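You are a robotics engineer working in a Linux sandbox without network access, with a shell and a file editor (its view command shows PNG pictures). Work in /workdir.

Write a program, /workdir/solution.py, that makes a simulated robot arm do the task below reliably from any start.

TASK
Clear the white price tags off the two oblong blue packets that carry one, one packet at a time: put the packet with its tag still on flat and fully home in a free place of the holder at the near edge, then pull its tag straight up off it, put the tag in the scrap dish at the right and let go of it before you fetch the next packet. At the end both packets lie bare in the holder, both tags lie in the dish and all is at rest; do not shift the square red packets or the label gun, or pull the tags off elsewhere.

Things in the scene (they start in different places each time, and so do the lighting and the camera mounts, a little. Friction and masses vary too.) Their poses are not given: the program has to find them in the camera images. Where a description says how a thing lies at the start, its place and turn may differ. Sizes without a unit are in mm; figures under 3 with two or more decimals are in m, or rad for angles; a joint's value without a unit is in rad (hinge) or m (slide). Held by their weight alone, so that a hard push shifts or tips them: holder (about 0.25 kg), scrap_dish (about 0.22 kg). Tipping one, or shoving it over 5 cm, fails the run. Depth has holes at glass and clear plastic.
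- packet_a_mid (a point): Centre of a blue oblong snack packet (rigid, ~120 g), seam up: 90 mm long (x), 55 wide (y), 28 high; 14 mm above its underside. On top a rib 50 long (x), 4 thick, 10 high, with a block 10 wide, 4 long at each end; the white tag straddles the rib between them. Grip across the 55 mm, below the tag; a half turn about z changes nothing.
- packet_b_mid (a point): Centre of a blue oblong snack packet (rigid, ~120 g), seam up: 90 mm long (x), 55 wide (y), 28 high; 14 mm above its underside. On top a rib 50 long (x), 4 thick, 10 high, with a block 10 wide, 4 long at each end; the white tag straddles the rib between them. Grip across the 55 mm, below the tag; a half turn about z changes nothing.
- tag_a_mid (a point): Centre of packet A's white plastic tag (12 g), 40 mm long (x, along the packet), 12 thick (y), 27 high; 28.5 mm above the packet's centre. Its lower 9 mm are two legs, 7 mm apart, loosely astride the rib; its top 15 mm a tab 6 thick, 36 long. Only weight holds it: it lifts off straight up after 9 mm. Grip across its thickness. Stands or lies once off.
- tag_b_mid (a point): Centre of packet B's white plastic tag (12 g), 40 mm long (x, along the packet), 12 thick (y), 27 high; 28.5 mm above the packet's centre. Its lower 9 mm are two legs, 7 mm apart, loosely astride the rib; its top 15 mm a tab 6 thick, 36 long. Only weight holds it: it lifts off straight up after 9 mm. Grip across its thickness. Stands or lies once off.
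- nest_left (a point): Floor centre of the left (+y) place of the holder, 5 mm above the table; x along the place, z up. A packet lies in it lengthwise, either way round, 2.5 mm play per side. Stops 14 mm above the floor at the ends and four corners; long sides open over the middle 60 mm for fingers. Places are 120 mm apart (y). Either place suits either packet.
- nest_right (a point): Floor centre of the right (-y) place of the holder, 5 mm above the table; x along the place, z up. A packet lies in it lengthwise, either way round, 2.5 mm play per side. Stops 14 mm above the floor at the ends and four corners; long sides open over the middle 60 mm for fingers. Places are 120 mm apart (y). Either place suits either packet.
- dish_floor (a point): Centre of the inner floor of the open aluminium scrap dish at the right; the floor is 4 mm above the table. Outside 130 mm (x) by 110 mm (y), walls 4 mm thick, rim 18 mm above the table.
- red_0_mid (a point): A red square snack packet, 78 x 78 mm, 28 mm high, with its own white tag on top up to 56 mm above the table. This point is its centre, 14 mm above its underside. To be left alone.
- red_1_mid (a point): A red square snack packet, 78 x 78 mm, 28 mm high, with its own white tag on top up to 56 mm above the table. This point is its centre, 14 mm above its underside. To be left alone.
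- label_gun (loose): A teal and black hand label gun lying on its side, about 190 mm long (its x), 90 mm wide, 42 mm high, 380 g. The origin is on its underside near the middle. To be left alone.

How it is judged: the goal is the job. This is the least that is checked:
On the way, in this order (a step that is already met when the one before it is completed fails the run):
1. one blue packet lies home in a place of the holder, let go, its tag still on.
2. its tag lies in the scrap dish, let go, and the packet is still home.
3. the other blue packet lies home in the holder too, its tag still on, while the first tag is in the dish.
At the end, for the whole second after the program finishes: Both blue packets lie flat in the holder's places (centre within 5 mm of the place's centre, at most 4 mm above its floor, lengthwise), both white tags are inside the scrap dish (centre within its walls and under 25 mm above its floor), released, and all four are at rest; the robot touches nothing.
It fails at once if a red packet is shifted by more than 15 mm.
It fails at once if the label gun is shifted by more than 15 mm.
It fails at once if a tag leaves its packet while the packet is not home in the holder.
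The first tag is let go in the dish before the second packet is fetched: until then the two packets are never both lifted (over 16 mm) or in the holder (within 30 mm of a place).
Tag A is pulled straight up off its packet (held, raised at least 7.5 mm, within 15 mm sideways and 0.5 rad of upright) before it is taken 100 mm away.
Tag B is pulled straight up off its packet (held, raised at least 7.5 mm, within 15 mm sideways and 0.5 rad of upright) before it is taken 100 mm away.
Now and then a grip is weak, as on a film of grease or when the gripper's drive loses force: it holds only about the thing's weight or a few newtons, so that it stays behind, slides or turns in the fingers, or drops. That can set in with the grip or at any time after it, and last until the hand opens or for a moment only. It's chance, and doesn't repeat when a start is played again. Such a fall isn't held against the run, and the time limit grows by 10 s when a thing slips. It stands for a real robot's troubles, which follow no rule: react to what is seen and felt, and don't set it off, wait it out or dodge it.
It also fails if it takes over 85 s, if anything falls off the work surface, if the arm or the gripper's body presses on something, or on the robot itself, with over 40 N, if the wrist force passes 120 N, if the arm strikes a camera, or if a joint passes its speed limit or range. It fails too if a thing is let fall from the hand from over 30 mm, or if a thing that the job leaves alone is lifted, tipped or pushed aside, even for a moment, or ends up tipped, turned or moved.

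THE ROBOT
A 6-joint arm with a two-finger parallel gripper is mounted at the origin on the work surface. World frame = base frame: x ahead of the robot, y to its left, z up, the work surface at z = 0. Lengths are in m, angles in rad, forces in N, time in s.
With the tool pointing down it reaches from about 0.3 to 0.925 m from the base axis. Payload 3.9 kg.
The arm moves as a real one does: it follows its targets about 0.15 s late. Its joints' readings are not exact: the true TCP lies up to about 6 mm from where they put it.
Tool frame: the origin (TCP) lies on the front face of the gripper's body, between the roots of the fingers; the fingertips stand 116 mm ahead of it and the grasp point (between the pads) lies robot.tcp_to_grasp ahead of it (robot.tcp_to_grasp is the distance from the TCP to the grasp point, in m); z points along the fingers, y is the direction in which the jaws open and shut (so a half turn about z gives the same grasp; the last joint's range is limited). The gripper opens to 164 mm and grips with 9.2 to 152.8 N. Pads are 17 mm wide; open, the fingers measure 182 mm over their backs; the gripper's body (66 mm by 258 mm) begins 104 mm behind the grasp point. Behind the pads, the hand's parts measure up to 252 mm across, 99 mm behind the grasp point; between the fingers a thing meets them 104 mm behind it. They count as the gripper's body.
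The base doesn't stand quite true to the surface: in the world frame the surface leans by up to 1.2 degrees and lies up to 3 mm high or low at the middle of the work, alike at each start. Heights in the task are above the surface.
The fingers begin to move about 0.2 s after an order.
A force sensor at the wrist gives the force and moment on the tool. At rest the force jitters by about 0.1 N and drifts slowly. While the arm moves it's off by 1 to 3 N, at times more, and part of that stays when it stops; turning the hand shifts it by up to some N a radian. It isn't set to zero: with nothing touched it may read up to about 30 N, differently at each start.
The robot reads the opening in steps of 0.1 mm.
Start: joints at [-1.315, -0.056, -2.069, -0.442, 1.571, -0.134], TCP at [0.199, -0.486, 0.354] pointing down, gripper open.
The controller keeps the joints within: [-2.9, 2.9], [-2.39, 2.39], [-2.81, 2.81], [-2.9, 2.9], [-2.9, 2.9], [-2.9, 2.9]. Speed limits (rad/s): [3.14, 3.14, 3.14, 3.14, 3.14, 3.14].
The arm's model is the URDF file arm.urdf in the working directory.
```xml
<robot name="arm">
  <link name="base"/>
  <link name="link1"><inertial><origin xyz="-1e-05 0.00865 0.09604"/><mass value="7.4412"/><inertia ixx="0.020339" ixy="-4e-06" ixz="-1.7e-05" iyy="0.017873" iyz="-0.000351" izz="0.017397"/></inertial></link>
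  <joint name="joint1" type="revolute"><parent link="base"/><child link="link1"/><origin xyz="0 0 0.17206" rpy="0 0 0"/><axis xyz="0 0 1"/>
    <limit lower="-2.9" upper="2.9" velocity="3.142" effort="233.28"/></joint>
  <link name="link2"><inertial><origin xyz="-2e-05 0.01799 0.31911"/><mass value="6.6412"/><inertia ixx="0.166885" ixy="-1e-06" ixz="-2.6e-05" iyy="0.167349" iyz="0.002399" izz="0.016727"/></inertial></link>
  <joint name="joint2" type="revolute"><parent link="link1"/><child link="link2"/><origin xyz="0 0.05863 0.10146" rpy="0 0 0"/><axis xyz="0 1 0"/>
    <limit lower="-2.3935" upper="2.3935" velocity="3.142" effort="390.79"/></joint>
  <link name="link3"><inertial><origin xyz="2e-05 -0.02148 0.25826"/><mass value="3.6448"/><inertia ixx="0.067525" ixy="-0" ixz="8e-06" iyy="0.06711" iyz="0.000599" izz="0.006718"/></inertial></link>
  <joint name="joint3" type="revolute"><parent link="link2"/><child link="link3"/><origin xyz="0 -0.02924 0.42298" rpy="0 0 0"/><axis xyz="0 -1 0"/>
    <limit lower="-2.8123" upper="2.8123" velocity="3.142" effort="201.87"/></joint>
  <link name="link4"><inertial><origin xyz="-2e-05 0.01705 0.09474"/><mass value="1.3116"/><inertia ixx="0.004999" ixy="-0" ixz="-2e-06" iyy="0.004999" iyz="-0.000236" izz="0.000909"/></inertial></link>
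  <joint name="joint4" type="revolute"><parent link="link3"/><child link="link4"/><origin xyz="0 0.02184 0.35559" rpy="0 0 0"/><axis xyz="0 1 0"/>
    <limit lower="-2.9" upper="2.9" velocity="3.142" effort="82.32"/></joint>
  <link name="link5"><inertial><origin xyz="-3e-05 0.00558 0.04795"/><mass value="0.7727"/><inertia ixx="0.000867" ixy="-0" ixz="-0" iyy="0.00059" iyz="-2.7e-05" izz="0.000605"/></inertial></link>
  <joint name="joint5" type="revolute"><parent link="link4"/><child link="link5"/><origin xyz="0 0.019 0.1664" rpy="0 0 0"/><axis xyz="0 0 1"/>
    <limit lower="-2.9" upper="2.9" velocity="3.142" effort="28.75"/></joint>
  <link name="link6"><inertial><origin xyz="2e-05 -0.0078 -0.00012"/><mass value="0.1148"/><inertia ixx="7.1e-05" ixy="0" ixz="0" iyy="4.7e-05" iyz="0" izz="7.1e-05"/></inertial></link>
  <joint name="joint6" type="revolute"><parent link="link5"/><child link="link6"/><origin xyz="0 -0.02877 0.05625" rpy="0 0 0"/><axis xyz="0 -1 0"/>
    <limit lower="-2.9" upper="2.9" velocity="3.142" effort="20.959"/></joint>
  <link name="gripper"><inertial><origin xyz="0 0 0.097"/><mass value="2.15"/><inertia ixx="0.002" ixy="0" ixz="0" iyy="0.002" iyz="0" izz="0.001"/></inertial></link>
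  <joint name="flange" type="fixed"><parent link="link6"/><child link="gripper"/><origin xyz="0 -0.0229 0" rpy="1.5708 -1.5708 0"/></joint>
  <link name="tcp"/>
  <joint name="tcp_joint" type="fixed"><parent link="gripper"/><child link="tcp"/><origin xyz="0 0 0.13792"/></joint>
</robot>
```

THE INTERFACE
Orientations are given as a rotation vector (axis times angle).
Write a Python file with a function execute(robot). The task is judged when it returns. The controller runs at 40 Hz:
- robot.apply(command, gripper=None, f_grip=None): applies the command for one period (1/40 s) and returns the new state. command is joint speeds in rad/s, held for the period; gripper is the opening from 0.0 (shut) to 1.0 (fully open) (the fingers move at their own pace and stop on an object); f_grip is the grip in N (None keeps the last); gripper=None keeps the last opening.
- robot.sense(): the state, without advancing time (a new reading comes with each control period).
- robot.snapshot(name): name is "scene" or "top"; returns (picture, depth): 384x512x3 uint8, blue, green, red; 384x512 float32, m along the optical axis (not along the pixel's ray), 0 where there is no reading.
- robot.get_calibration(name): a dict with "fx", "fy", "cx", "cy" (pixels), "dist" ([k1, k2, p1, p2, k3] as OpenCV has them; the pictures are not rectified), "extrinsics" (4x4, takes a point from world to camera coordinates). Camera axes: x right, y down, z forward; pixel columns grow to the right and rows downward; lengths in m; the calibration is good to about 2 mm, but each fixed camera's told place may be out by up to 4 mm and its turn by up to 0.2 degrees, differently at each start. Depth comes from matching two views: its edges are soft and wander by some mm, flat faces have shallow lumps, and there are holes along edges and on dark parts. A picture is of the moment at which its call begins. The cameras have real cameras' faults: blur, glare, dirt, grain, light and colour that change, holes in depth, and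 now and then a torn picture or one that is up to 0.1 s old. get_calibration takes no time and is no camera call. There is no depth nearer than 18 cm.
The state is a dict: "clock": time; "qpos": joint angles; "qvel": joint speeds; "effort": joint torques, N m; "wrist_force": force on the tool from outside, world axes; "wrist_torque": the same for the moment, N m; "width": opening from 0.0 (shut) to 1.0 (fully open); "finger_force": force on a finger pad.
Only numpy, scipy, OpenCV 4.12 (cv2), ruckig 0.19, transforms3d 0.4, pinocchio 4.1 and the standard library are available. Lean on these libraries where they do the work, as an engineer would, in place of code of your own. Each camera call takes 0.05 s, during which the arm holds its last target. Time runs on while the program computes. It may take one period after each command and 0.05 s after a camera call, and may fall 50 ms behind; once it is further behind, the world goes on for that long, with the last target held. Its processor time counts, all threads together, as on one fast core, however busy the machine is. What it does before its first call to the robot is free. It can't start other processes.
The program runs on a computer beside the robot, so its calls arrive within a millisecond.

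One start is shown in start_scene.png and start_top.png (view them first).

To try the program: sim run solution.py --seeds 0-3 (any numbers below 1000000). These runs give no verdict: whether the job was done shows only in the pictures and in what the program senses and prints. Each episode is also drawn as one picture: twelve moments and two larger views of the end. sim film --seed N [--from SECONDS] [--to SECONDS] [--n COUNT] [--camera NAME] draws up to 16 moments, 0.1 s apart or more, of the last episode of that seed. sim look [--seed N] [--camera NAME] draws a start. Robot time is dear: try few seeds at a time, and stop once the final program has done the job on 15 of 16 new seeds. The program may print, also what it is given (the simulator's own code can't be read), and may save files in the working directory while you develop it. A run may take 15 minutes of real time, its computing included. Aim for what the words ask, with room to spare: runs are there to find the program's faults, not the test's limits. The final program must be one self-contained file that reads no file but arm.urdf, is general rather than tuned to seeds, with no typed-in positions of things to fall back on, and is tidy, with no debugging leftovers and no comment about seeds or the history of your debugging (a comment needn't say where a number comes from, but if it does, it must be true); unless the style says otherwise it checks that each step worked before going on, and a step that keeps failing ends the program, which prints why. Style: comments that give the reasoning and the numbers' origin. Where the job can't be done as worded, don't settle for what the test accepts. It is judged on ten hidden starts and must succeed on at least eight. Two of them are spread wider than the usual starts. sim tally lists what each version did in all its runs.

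View /workdir/start_scene.png

View /workdir/start_top.png

```bash
cd /workdir; ls -la; sim --help; sim run --help; sim look --help; sim film --help; nproc; python3 -V
```

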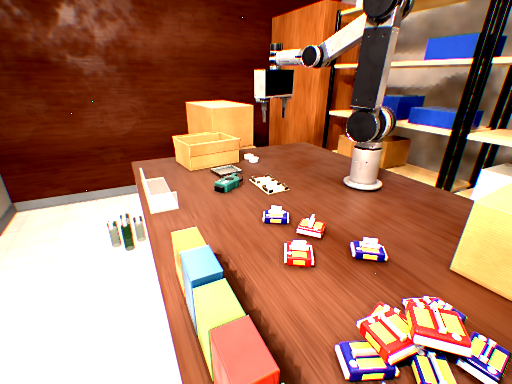

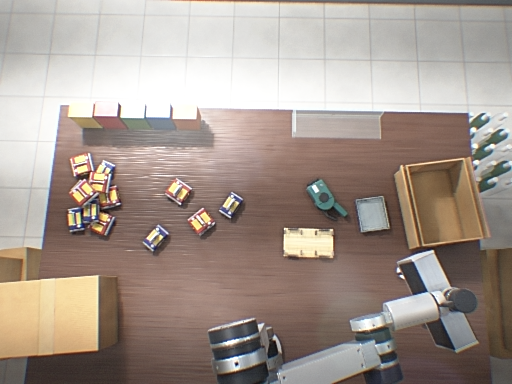

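```text
total 512
drwxr-xr-x  3 agent agent   4096 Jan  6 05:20 .
drwxr-xr-x 23 root  root    4096 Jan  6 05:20 ..
-rw-r--r--  1 agent agent   3058 Jan  1  1970 arm.urdf
drwxr-xr-x  2 agent agent   4096 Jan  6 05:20 pics
-rw-r--r--  1 agent agent 240089 Jan  1  1970 start_scene.png
-rw-r--r--  1 agent agent 263464 Jan  1  1970 start_top.png
usage: sim [-h] {run,look,film,tally} ...

positional arguments:
  {run,look,film,tally}

options:
  -h, --help            show this help message and exit
usage: sim run [-h] [--seeds SEEDS] [--film] program

positional arguments:
  program

options:
  -h, --help     show this help message and exit
  --seeds SEEDS
  --film
usage: sim look [-h] [--seed SEED] [--camera CAMERA]

options:
  -h, --help       show this help message and exit
  --seed SEED
  --camera CAMERA
usage: sim film [-h] [--seed SEED] [--from START] [--to STOP] [--n N]
                [--camera CAMERA]

options:
  -h, --help       show this help message and exit
  --seed SEED
  --from START
  --to STOP
  --n N
  --camera CAMERA
4
Python 3.13.15
```

```bash
cd /workdir; cat arm.urdf | head -5; ls pics; mkdir -p d; cat > grab.py <<'E'
import numpy as np, pickle, time, os
def execute(robot):
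    out={}
    print(robot.sense(), robot.tcp_to_grasp, [a for a in dir(robot) if a[0]!='_'])
    for n in ('top','scene'):
        out[n]=[robot.snapshot(n) for _ in range(8)]
        out[n+'_cal']=robot.get_calibration(n)
        print(out[n+'_cal'])
    out['s']=robot.sense()
    k=len(os.listdir('d'))
    pickle.dump(out,open('d/g%d.pkl'%k,'wb'))
E
sim run grab.py --seeds 0-5; ls d pics
```

```text
<robot name="arm">
  <link name="base"/>
  <link name="link1"><inertial><origin xyz="-1e-05 0.00865 0.09604"/><mass value="7.4412"/><inertia ixx="0.020339" ixy="-4e-06" ixz="-1.7e-05" iyy="0.017873" iyz="-0.000351" izz="0.017397"/></inertial></link>
  <joint name="joint1" type="revolute"><parent link="base"/><child link="link1"/><origin xyz="0 0 0.17206" rpy="0 0 0"/><axis xyz="0 0 1"/>
    <limit lower="-2.9" upper="2.9" velocity="3.142" effort="233.28"/></joint>
seed 0: ran (2.1 s)
  peaks (forces smoothed over 0.04 s; joint_speed as a share of its limit): {'wrist_N': 0.03, 'joint_speed': 0.0}
  printed:
    {'clock': 0.0, 'qpos': array([-1.31520248, -0.05598354, -2.06895498, -0.44137099,  1.57080307,
           -0.13421205]), 'qvel': array([ 1.45888946e-03, -7.67242116e-04, -2.97651710e-03, -6.79492394e-04,
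           -2.37455866e-03, -1.03351674e-05]), 'effort': array([-1.63283492e-01, -2.64936477e+01,  3.33779823e+01, -7.84730045e+00,
           -2.42623421e-02,  4.45809362e-03]), 'wrist_force': array([  3.35642086,   6.49580372, -10.88332633]), 'wrist_torque': array([ 0.21178294, -0.01139445,  0.05993452]), 'finger_force': 0.0, 'width': 0.9998780933804704} 0.1042 ['Unreachable', 'apply', 'get_calibration', 'sense', 'snapshot', 'tcp_to_grasp']
    {'fx': 427.704, 'fy': 427.704, 'cx': 255.5, 'cy': 191.5, 'dist': array([0., 0., 0., 0., 0.]), 'extrinsics': array([[-0.01840223, -0.99980539, -0.0071085 ,  0.02257539],
           [-0.97562379,  0.01951124, -0.21858073,  0.57765301],
           [ 0.21867689,  0.00291285, -0.97579298,  1.54427142],
           [ 0.        ,  0.        ,  0.        ,  1.        ]])}
    {'fx': 265.70666666666665, 'fy': 265.70666666666665, 'cx': 255.5, 'cy': 191.5, 'dist': array([0.0016, 0.    , 0.    , 0.    , 0.    ]), 'extrinsics': array([[-0.89353722,  0.44895191,  0.00578029,  0.49403548],
           [ 0.19677574,  0.40314444, -0.89373031, -0.07895681],
           [-0.40357222, -0.79744388, -0.4485674 ,  1.2513311 ],
           [ 0.        ,  0.        ,  0.        ,  1.        ]])}
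seed 1: ran (2.1 s)
  peaks (forces smoothed over 0.04 s; joint_speed as a share of its limit): {'wrist_N': 0.03, 'joint_speed': 0.0}
  printed:
    {'clock': 0.0, 'qpos': array([-1.31519682, -0.05597835, -2.06896287, -0.44137663,  1.57080467,
           -0.13419708]), 'qvel': array([-0.00056731,  0.00066109, -0.00254436,  0.00041802,  0.00326371,
            0.00254626]), 'effort': array([-1.60845029e-01, -2.65083931e+01,  3.33835477e+01, -7.84563052e+00,
           -1.18364777e-02,  1.04316609e-02]), 'wrist_force': array([ 0.97969958, -6.16072396, -2.80555177]), 'wrist_torque': array([0.02930276, 0.0091832 , 0.01014802]), 'finger_force': 0.0, 'width': 0.9998780933804704} 0.1042 ['Unreachable', 'apply', 'get_calibration', 'sense', 'snapshot', 'tcp_to_grasp']
    {'fx': 427.704, 'fy': 427.704, 'cx': 255.5, 'cy': 191.5, 'dist': array([0., 0., 0., 0., 0.]), 'extrinsics': array([[-0.03397918, -0.99933225, -0.01343392,  0.04591854],
           [-0.97406601,  0.03612272, -0.22336194,  0.57496879],
           [ 0.22369806,  0.00549587, -0.974643  ,  1.56662916],
           [ 0.        ,  0.        ,  0.        ,  1.        ]])}
    {'fx': 265.70666666666665, 'fy': 265.70666666666665, 'cx': 255.5, 'cy': 191.5, 'dist': array([0.0016, 0.    , 0.    , 0.    , 0.    ]), 'extrinsics': array([[-0.88464912,  0.46623253,  0.00481251,  0.48418288],
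           [ 0.1973108 ,  0.38369769, -0.90213332, -0.08467961],
           [-0.42245045, -0.79712189, -0.43143054,  1.22858361],
           [ 0.        ,  0.        ,  0.        ,  1.        ]])}
seed 2: ran (2.1 s)
  peaks (forces smoothed over 0.04 s; joint_speed as a share of its limit): {'wrist_N': 0.03, 'joint_speed': 0.0}
  printed:
    {'clock': 0.0, 'qpos': array([-1.3151892 , -0.05597816, -2.06895923, -0.44137152,  1.57079851,
           -0.13419254]), 'qvel': array([-0.00093269, -0.00116829,  0.00182097,  0.00159713,  0.00184397,
           -0.00216481]), 'effort': array([-1.63243096e-01, -2.65183051e+01,  3.33775428e+01, -7.84752462e+00,
           -2.32420120e-02, -8.13977990e-03]), 'wrist_force': array([-0.25055072, -2.37385931, -9.33128299]), 'wrist_torque': array([ 0.06081381, -0.13663833,  0.0350947 ]), 'finger_force': 0.0, 'width': 0.9998780933804704} 0.1042 ['Unreachable', 'apply', 'get_calibration', 'sense', 'snapshot', 'tcp_to_grasp']
    {'fx': 427.704, 'fy': 427.704, 'cx': 255.5, 'cy': 191.5, 'dist': array([0., 0., 0., 0., 0.]), 'extrinsics': array([[-0.06799635, -0.9976834 , -0.00207872,  0.0527896 ],
           [-0.9729036 ,  0.06676872, -0.22136062,  0.57981872],
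           [ 0.22098661, -0.01302932, -0.97518981,  1.56963366],
           [ 0.        ,  0.        ,  0.        ,  1.        ]])}
    {'fx': 265.70666666666665, 'fy': 265.70666666666665, 'cx': 255.5, 'cy': 191.5, 'dist': array([0.0016, 0.    , 0.    , 0.    , 0.    ]), 'extrinsics': array([[-0.88848787,  0.45812245, -0.02670443,  0.51295289],
           [ 0.22019371,  0.37454439, -0.90068375, -0.09205215],
           [-0.40262145, -0.80612674, -0.43365383,  1.25665366],
           [ 0.        ,  0.        ,  0.        ,  1.        ]])}
seed 3: ran (2.1 s)
  peaks (forces smoothed over 0.04 s; joint_speed as a share of its limit): {'wrist_N': 0.03, 'joint_speed': 0.0}
  printed:
    {'clock': 0.0, 'qpos': array([-1.31519469, -0.05597918, -2.06896488, -0.44137216,  1.57081229,
           -0.13420006]), 'qvel': array([-0.00141523,  0.00160855,  0.00027836,  0.00218039, -0.00051026,
           -0.00147674]), 'effort': array([-1.72654571e-01, -2.65349582e+01,  3.33750095e+01, -7.83490913e+00,
           -1.79357388e-02, -1.65237163e-03]), 'wrist_force': array([ 3.05635225, -0.02732487,  0.25605686]), 'wrist_torque': array([-0.01304905, -0.03761435,  0.03312875]), 'finger_force': 0.0, 'width': 0.9998780933804704} 0.1042 ['Unreachable', 'apply', 'get_calibration', 'sense', 'snapshot', 'tcp_to_grasp']
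    {'fx': 427.704, 'fy': 427.704, 'cx': 255.5, 'cy': 191.5, 'dist': array([0., 0., 0., 0., 0.]), 'extrinsics': array([[ 0.02293185, -0.99970687, -0.00776589,  0.02499732],
           [-0.97957585, -0.02091656, -0.19998412,  0.56173497],
           [ 0.19976306,  0.01219328, -0.97976836,  1.57988433],
           [ 0.        ,  0.        ,  0.        ,  1.        ]])}
    {'fx': 265.70666666666665, 'fy': 265.70666666666665, 'cx': 255.5, 'cy': 191.5, 'dist': array([0.0016, 0.    , 0.    , 0.    , 0.    ]), 'extrinsics': array([[-0.88842172,  0.45895475, -0.00820921,  0.50944601],
           [ 0.20861546,  0.38776797, -0.8978394 , -0.08537737],
           [-0.40888439, -0.79937259, -0.44024655,  1.24761946],
           [ 0.        ,  0.        ,  0.        ,  1.        ]])}
seed 4: ran (2.1 s)
  peaks (forces smoothed over 0.04 s; joint_speed as a share of its limit): {'wrist_N': 0.03, 'joint_speed': 0.0}
  printed:
    {'clock': 0.0, 'qpos': array([-1.31519549, -0.05597811, -2.06896083, -0.44136763,  1.57080585,
           -0.13420044]), 'qvel': array([-0.00032654,  0.00083841, -0.0008757 , -0.00076791, -0.00128379,
            0.00068664]), 'effort': array([-1.65204138e-01, -2.65270298e+01,  3.33749592e+01, -7.84306538e+00,
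           -3.32983258e-02, -6.19318669e-03]), 'wrist_force': array([-7.58952087, -0.62109456, -2.30357815]), 'wrist_torque': array([-0.03036663,  0.20505198,  0.06646447]), 'finger_force': 0.0, 'width': 0.9998780933804704} 0.1042 ['Unreachable', 'apply', 'get_calibration', 'sense', 'snapshot', 'tcp_to_grasp']
    {'fx': 427.704, 'fy': 427.704, 'cx': 255.5, 'cy': 191.5, 'dist': array([0., 0., 0., 0., 0.]), 'extrinsics': array([[ 6.64433977e-02, -9.97790110e-01, -4.13676855e-04,
            -9.71856040e-03],
           [-9.72282220e-01, -6.46516565e-02, -2.24694121e-01,
             5.79187569e-01],
           [ 2.24170826e-01,  1.53316515e-02, -9.74429259e-01,
             1.57016403e+00],
           [ 0.00000000e+00,  0.00000000e+00,  0.00000000e+00,
             1.00000000e+00]])}
    {'fx': 265.70666666666665, 'fy': 265.70666666666665, 'cx': 255.5, 'cy': 191.5, 'dist': array([0.0016, 0.    , 0.    , 0.    , 0.    ]), 'extrinsics': array([[-0.87859489,  0.4774797 , -0.00917347,  0.47128553],
           [ 0.21070836,  0.37033657, -0.90468382, -0.08110096],
           [-0.42857088, -0.79678351, -0.42598478,  1.27675877],
           [ 0.        ,  0.        ,  0.        ,  1.        ]])}
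seed 5: ran (2.1 s)
  peaks (forces smoothed over 0.04 s; joint_speed as a share of its limit): {'wrist_N': 0.03, 'joint_speed': 0.0}
  printed:
    {'clock': 0.0, 'qpos': array([-1.31519427, -0.05598411, -2.0689623 , -0.44138079,  1.57080693,
           -0.13420756]), 'qvel': array([ 7.89874761e-04,  3.23688241e-03, -1.47076900e-03, -2.07520130e-03,
            9.71608884e-04, -5.64041940e-05]), 'effort': array([-1.64091871e-01, -2.65476391e+01,  3.33636963e+01, -7.83788258e+00,
           -3.63163568e-02,  5.19531726e-03]), 'wrist_force': array([ 1.50507269, -7.64713906, -1.48851692]), 'wrist_torque': array([-0.53799673, -0.06623967, -0.21763348]), 'finger_force': 0.0, 'width': 0.9998780933804704} 0.1042 ['Unreachable', 'apply', 'get_calibration', 'sense', 'snapshot', 'tcp_to_grasp']
    {'fx': 427.704, 'fy': 427.704, 'cx': 255.5, 'cy': 191.5, 'dist': array([0., 0., 0., 0., 0.]), 'extrinsics': array([[-0.07723427, -0.99697893, -0.00823905,  0.05953224],
           [-0.97341124,  0.0771908 , -0.21566672,  0.56730911],
           [ 0.21565115, -0.00863688, -0.97643227,  1.56135066],
           [ 0.        ,  0.        ,  0.        ,  1.        ]])}
    {'fx': 265.70666666666665, 'fy': 265.70666666666665, 'cx': 255.5, 'cy': 191.5, 'dist': array([0.0016, 0.    , 0.    , 0.    , 0.    ]), 'extrinsics': array([[-0.90327054,  0.42856091,  0.02092564,  0.52341315],
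           [ 0.16667781,  0.39540788, -0.90325584, -0.04675868],
           [-0.3953743 , -0.81239655, -0.42859188,  1.23132121],
           [ 0.        ,  0.        ,  0.        ,  1.        ]])}
6 run
d:
g0.pkl
g1.pkl
g2.pkl
g3.pkl
g4.pkl
g5.pkl

pics:
```

```bash
cd /workdir; cat > v.py <<'E'
import numpy as np,pickle,cv2,sys
def cloud(dep,c):
    v,u=np.mgrid[:384,:512]
    P=np.stack([(u-c['cx'])/c['fx']*dep,(v-c['cy'])/c['fy']*dep,dep],-1)
    E=c['extrinsics'];return (P-E[:3,3])@E[:3,:3]
rows=[]
for k in range(6):
    g=pickle.load(open(f'd/g{k}.pkl','rb'))
    im=np.median([a for a,b in g['top']],0).astype(np.uint8)
    D=np.array([b for a,b in g['top']]);D[D==0]=np.nan
    d=np.nanmedian(D,0)
    P=cloud(d,g['top_cal'])
    z=P[...,2]
    print(k,np.nanmedian(np.nanstd(D,0)[150:280,130:400]))
    zi=cv2.applyColorMap(np.clip(np.nan_to_num((z+.015)/.075*255),0,255).astype(np.uint8),cv2.COLORMAP_TURBO)
    s=np.s_[135:295,50:430]
    rows.append(cv2.resize(np.hstack([im[s],zi[s]]),None,fx=2.5,fy=2.5,interpolation=cv2.INTER_CUBIC))
    if k==0:
        cv2.imwrite('a.png',cv2.resize(np.vstack([im[160:280,130:410],zi[160:280,130:410]]),None,fx=6,fy=6,interpolation=cv2.INTER_CUBIC))
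        im=np.median([a for a,b in g['scene']],0).astype(np.uint8)
        D=np.array([b for a,b in g['scene']]);D[D==0]=np.nan
        d=np.nanmedian(D,0);z=cloud(d,g['scene_cal'])[...,2]
        zi=cv2.applyColorMap(np.clip(np.nan_to_num((z+.015)/.075*255),0,255).astype(np.uint8),cv2.COLORMAP_TURBO)
        cv2.imwrite('c.png',cv2.resize(np.vstack([im[150:280,190:420],zi[150:280,190:420]]),None,fx=6,fy=6,interpolation=cv2.INTER_CUBIC))
cv2.imwrite('b.png',np.vstack(rows))
E
python3 v.py 2>/dev/null
```

View /workdir/a.png

View /workdir/b.png

View /workdir/c.png

```text
0 0.0044084024
1 0.004396431
2 0.0043363315
3 0.004408242
4 0.0044142315
5 0.004337995
```

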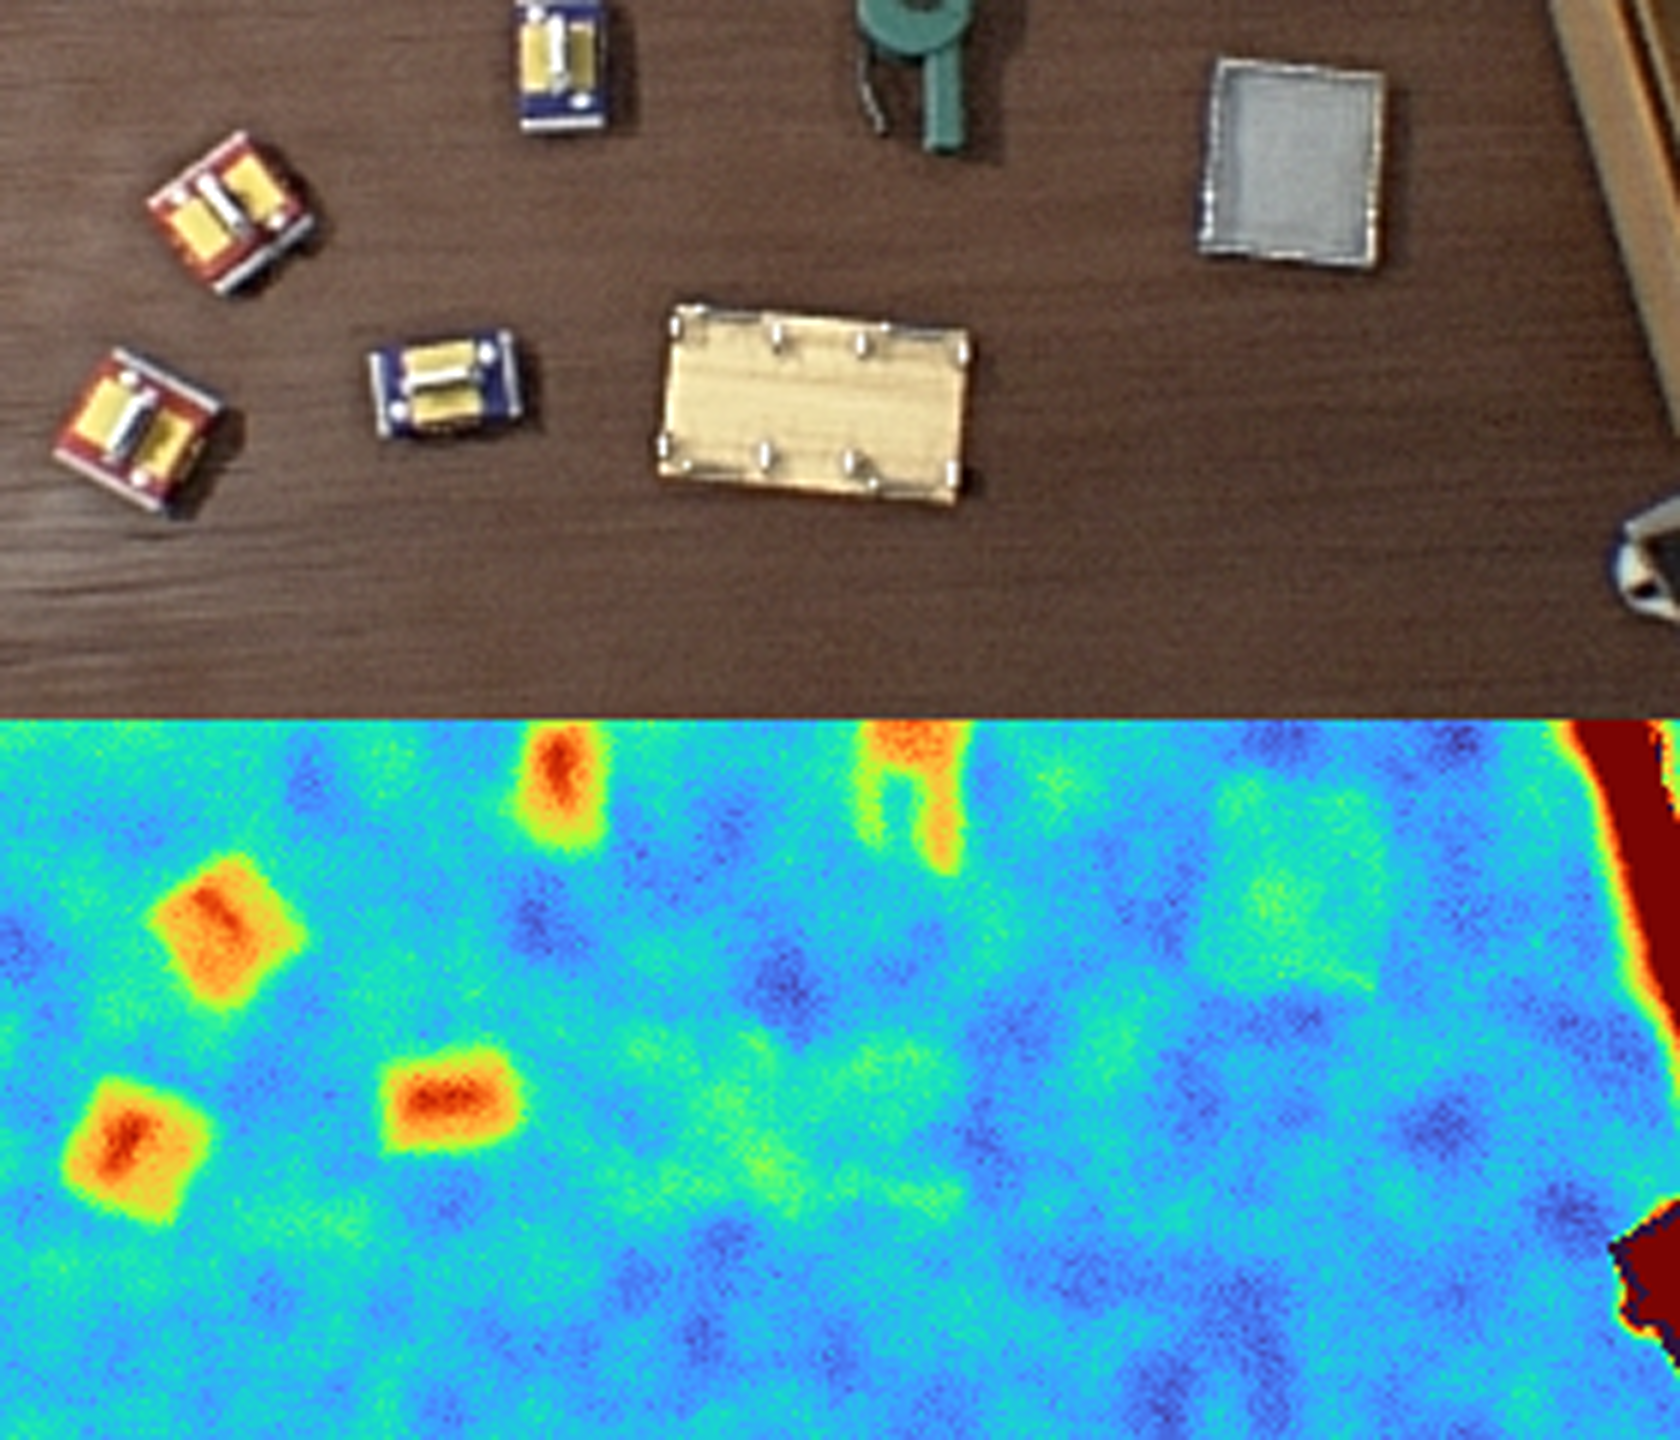

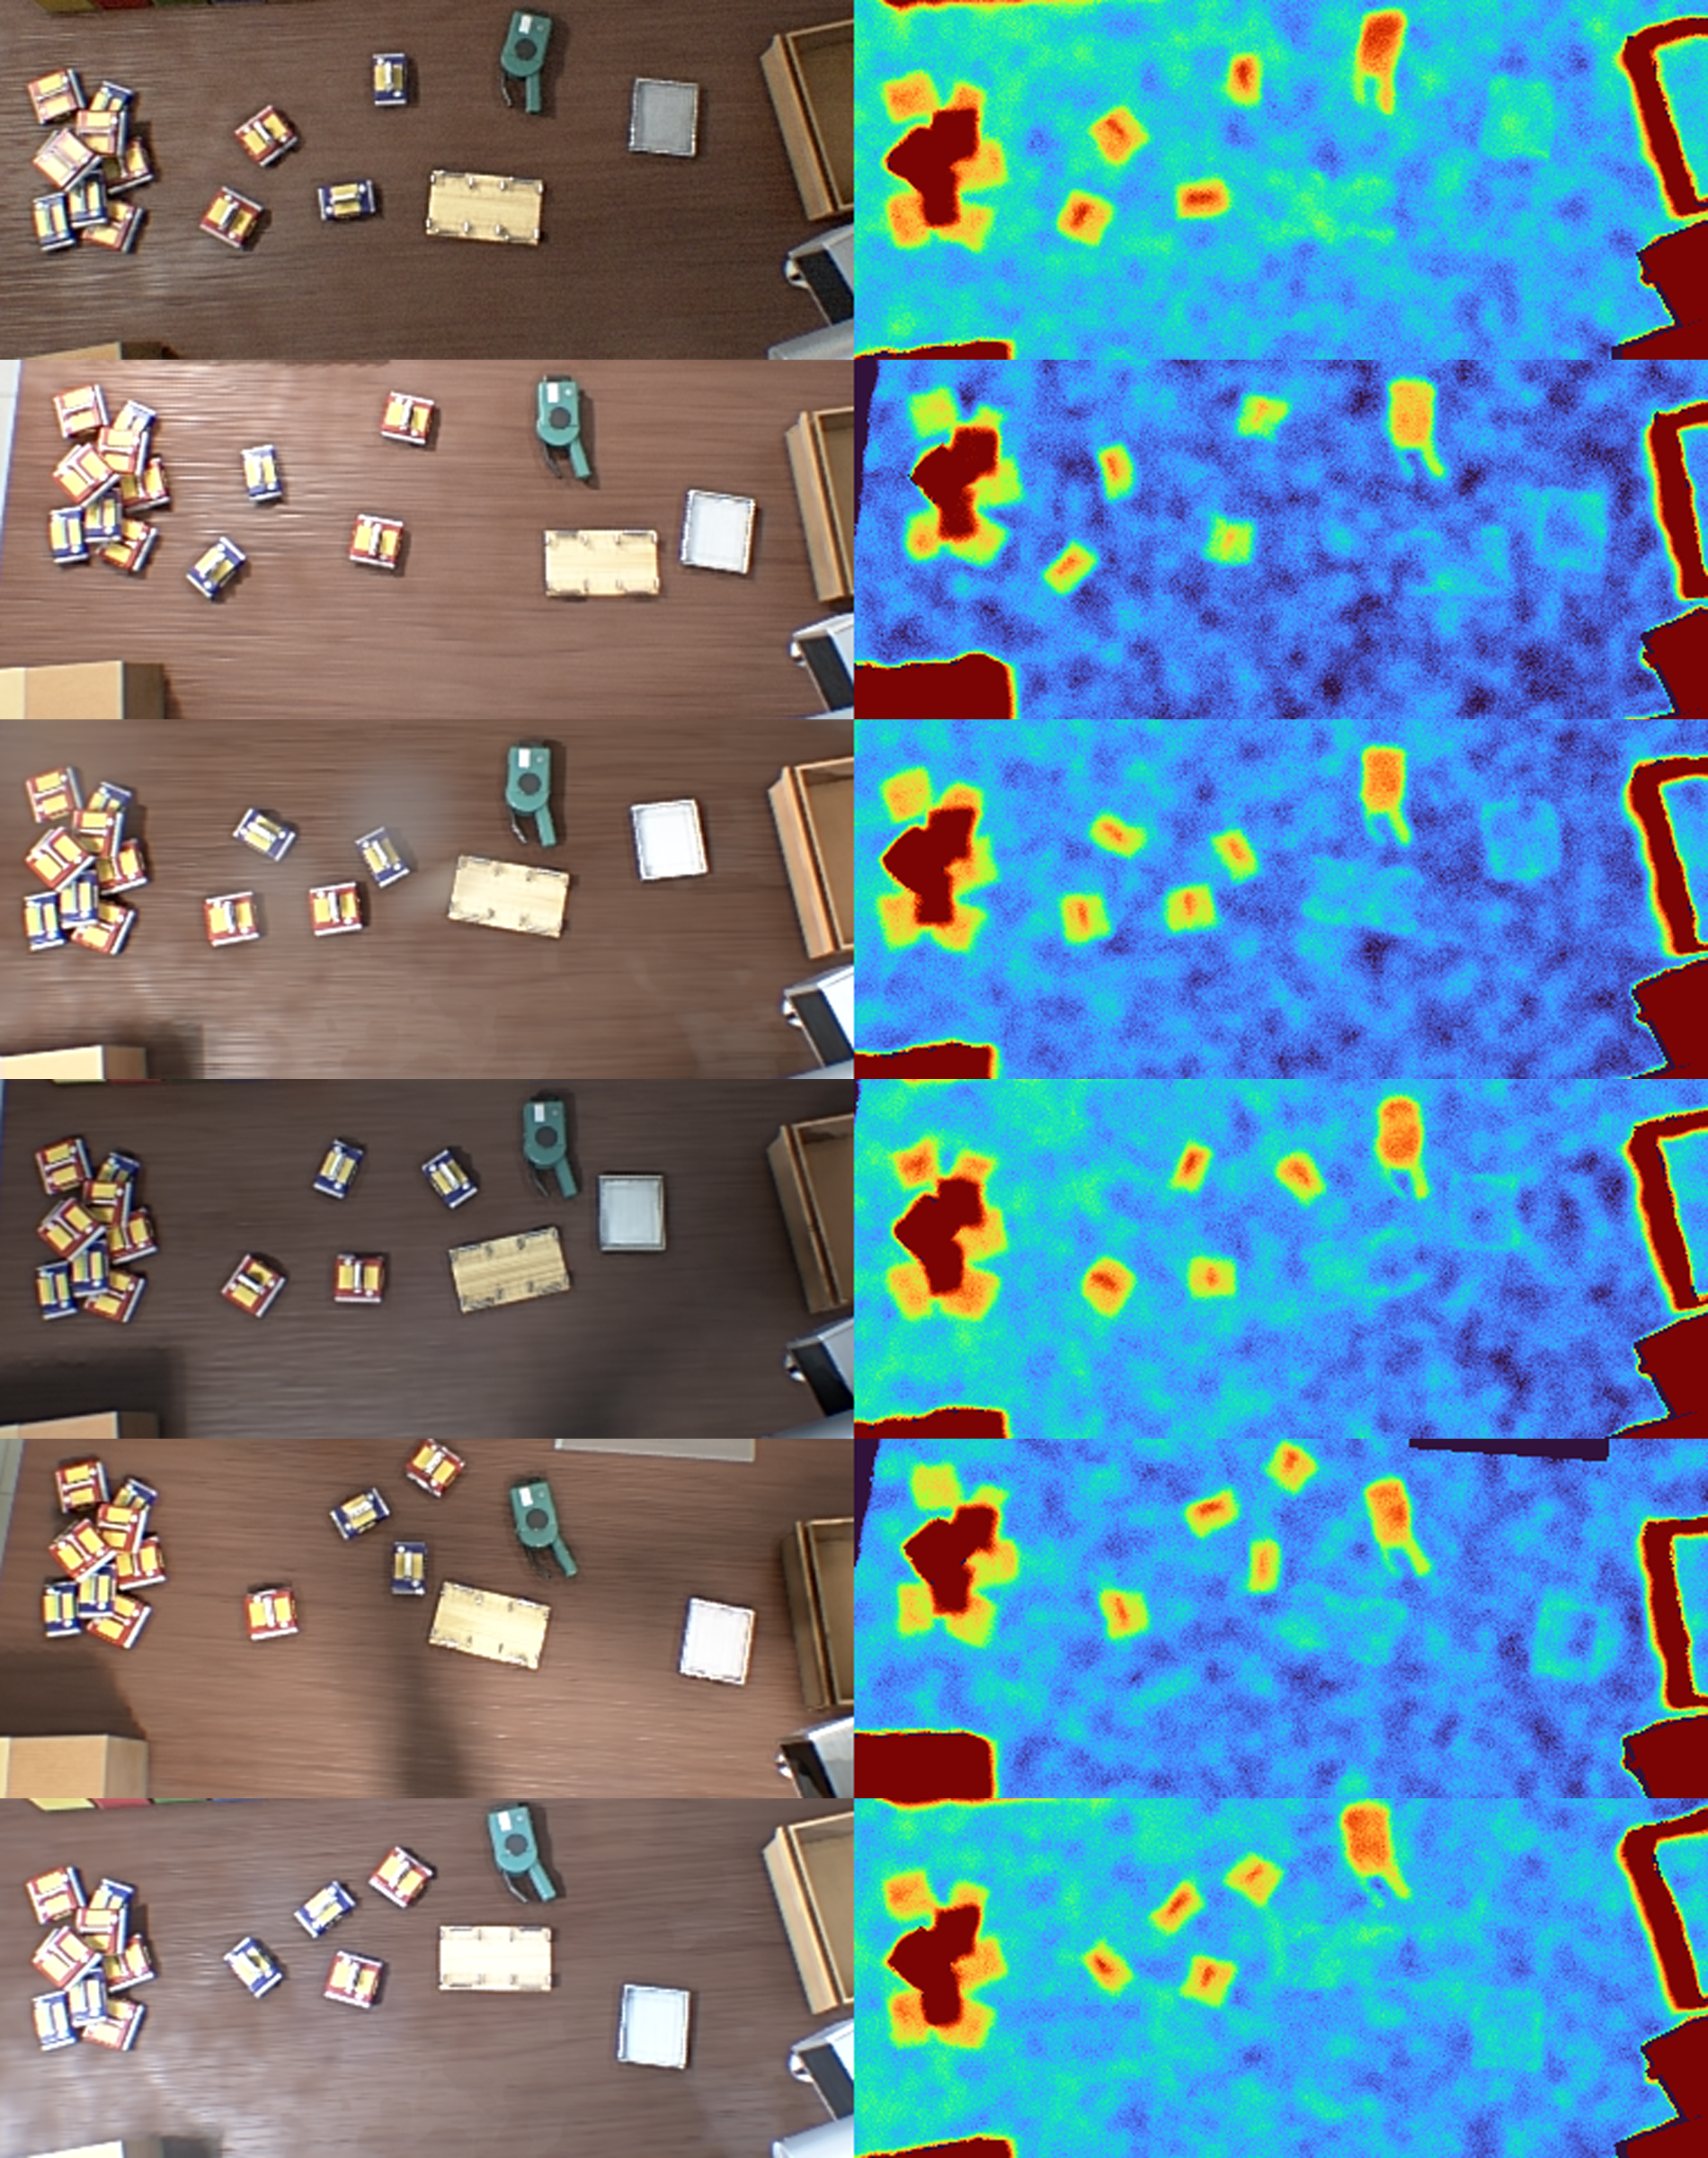

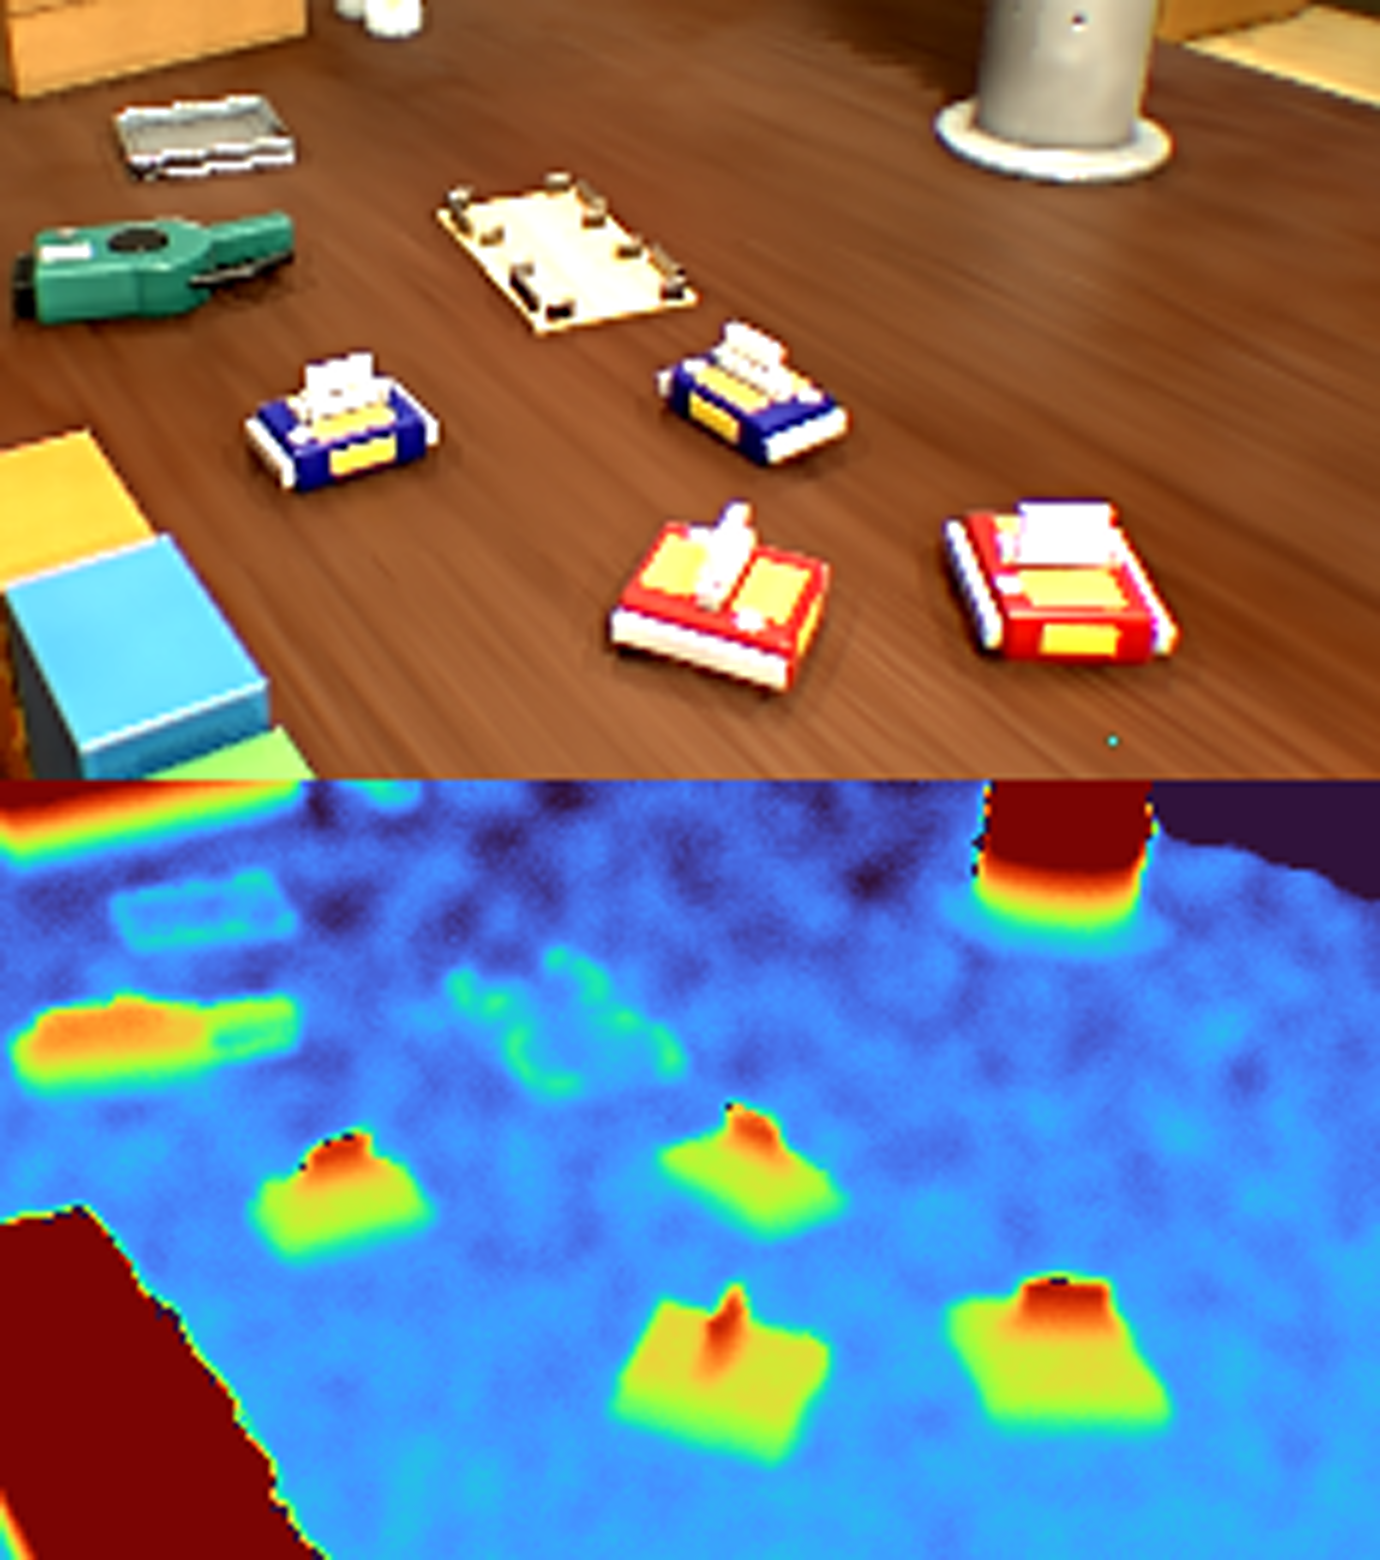

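```bash
cd /workdir; sim look --seed 3; sim look --seed 3 --camera x; ls pics; cat > v2.py <<'E'
import numpy as np,pickle,cv2,sys
from v import cloud
rows=[]
for k in range(6):
    g=pickle.load(open(f'd/g{k}.pkl','rb'))
    ims=[cv2.cvtColor(a,cv2.COLOR_BGR2GRAY).astype(np.float32)[140:290,130:400] for a,b in g['top']]
    print([tuple(np.round(cv2.phaseCorrelate(ims[0].copy(),i.copy())[0],2).tolist()) for i in ims[1:]], [round(float(i.mean()),1) for i in ims])
    for n in ('top','scene'):
        E=g[n+'_cal']['extrinsics'];
        D=np.array([b for a,b in g[n]]);D[D==0]=np.nan
        P=cloud(np.nanmedian(D,0),g[n+'_cal']).reshape(-1,3)
        P=P[(P[:,0]>.25)&(P[:,0]<.8)&(abs(P[:,1])<.5)&(abs(P[:,2])<.03)]
        A=np.c_[P[:,0]-.5,P[:,1],np.ones(len(P))];m=np.ones(len(P),bool)
        for i in range(5):
            c=np.linalg.lstsq(A[m],P[m,2],rcond=None)[0];m=abs(A@c-P[:,2])<.008
        print(n,(-E[:3,:3].T@E[:3,3]).round(3),c.round(4))
E
python3 v2.py 2>/dev/null
```

```text
picture: /workdir/pics/look_1.png
look_1.png
0 0.0044084024
1 0.004396431
2 0.0043363315
3 0.004408242
4 0.0044142315
5 0.004337995
[(0.03, 0.0), (0.0, -0.03), (-0.0, -0.04), (0.03, -0.04), (-0.01, -0.02), (0.02, 0.01), (-0.0, 0.0)] [85.1, 84.7, 86.8, 84.9, 86.5, 85.9, 85.6, 86.7]
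top [0.221 0.034 1.659] [0.0069 0.0046 0.0044]
scene [0.982 0.813 0.476] [ 0.0043  0.0083 -0.0025]
[(0.0, -0.0), (0.01, 0.0), (0.03, 0.01), (0.01, -0.01), (0.0, 0.0), (0.03, 0.0), (-0.0, -0.01)] [136.4, 136.7, 136.7, 136.5, 137.0, 136.5, 137.1, 137.0]
top [0.234 0.017 1.66 ] [ 0.0035  0.0017 -0.0038]
scene [0.981 0.797 0.477] [0.0047 0.0032 0.0025]
[(-0.01, 0.01), (-0.01, 0.0), (-0.01, -0.0), (-0.01, -0.0), (-0.01, 0.0), (-0.0, -0.0), (-0.0, -0.0)] [116.9, 116.9, 116.9, 116.9, 116.9, 116.9, 116.9, 116.9]
top [0.226 0.007 1.633] [ 0.0048  0.0051 -0.0021]
scene [0.962 0.808 0.488] [-0.0002  0.006   0.0033]
[(0.01, -0.0), (0.01, 0.0), (0.01, -0.01), (0.0, -0.01), (0.0, 0.0), (-0.0, -0.0), (-0.0, -0.01)] [80.1, 80.1, 80.1, 80.1, 80.1, 80.1, 80.1, 80.1]
top [0.211 0.017 1.656] [0.0062 0.009  0.0006]
scene [0.964 0.786 0.451] [ 0.0047  0.0057 -0.0018]
[(-0.02, -0.0), (-0.01, 0.0), (-0.0, 0.0), (-0.01, 0.0), (-0.0, 0.01), (-0.02, 0.0), (-0.01, 0.0)] [119.8, 118.6, 121.4, 119.1, 121.3, 120.8, 119.8, 121.6]
top [0.212 0.004 1.66 ] [ 0.0032  0.0032 -0.0006]
scene [0.978 0.822 0.475] [0.0028 0.005  0.0035]
[(-0.0, 0.0), (-0.01, 0.0), (-0.0, -0.01), (-0.0, 0.0), (-0.0, 0.01), (-0.0, 0.0), (-0.01, -0.0)] [131.4, 131.4, 131.4, 131.4, 131.4, 131.4, 131.4, 131.4]
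top [0.22  0.029 1.647] [0.0032 0.0046 0.0031]
scene [0.967 0.794 0.475] [0.0026 0.0022 0.0049]
refused: cameras: scene, top
```

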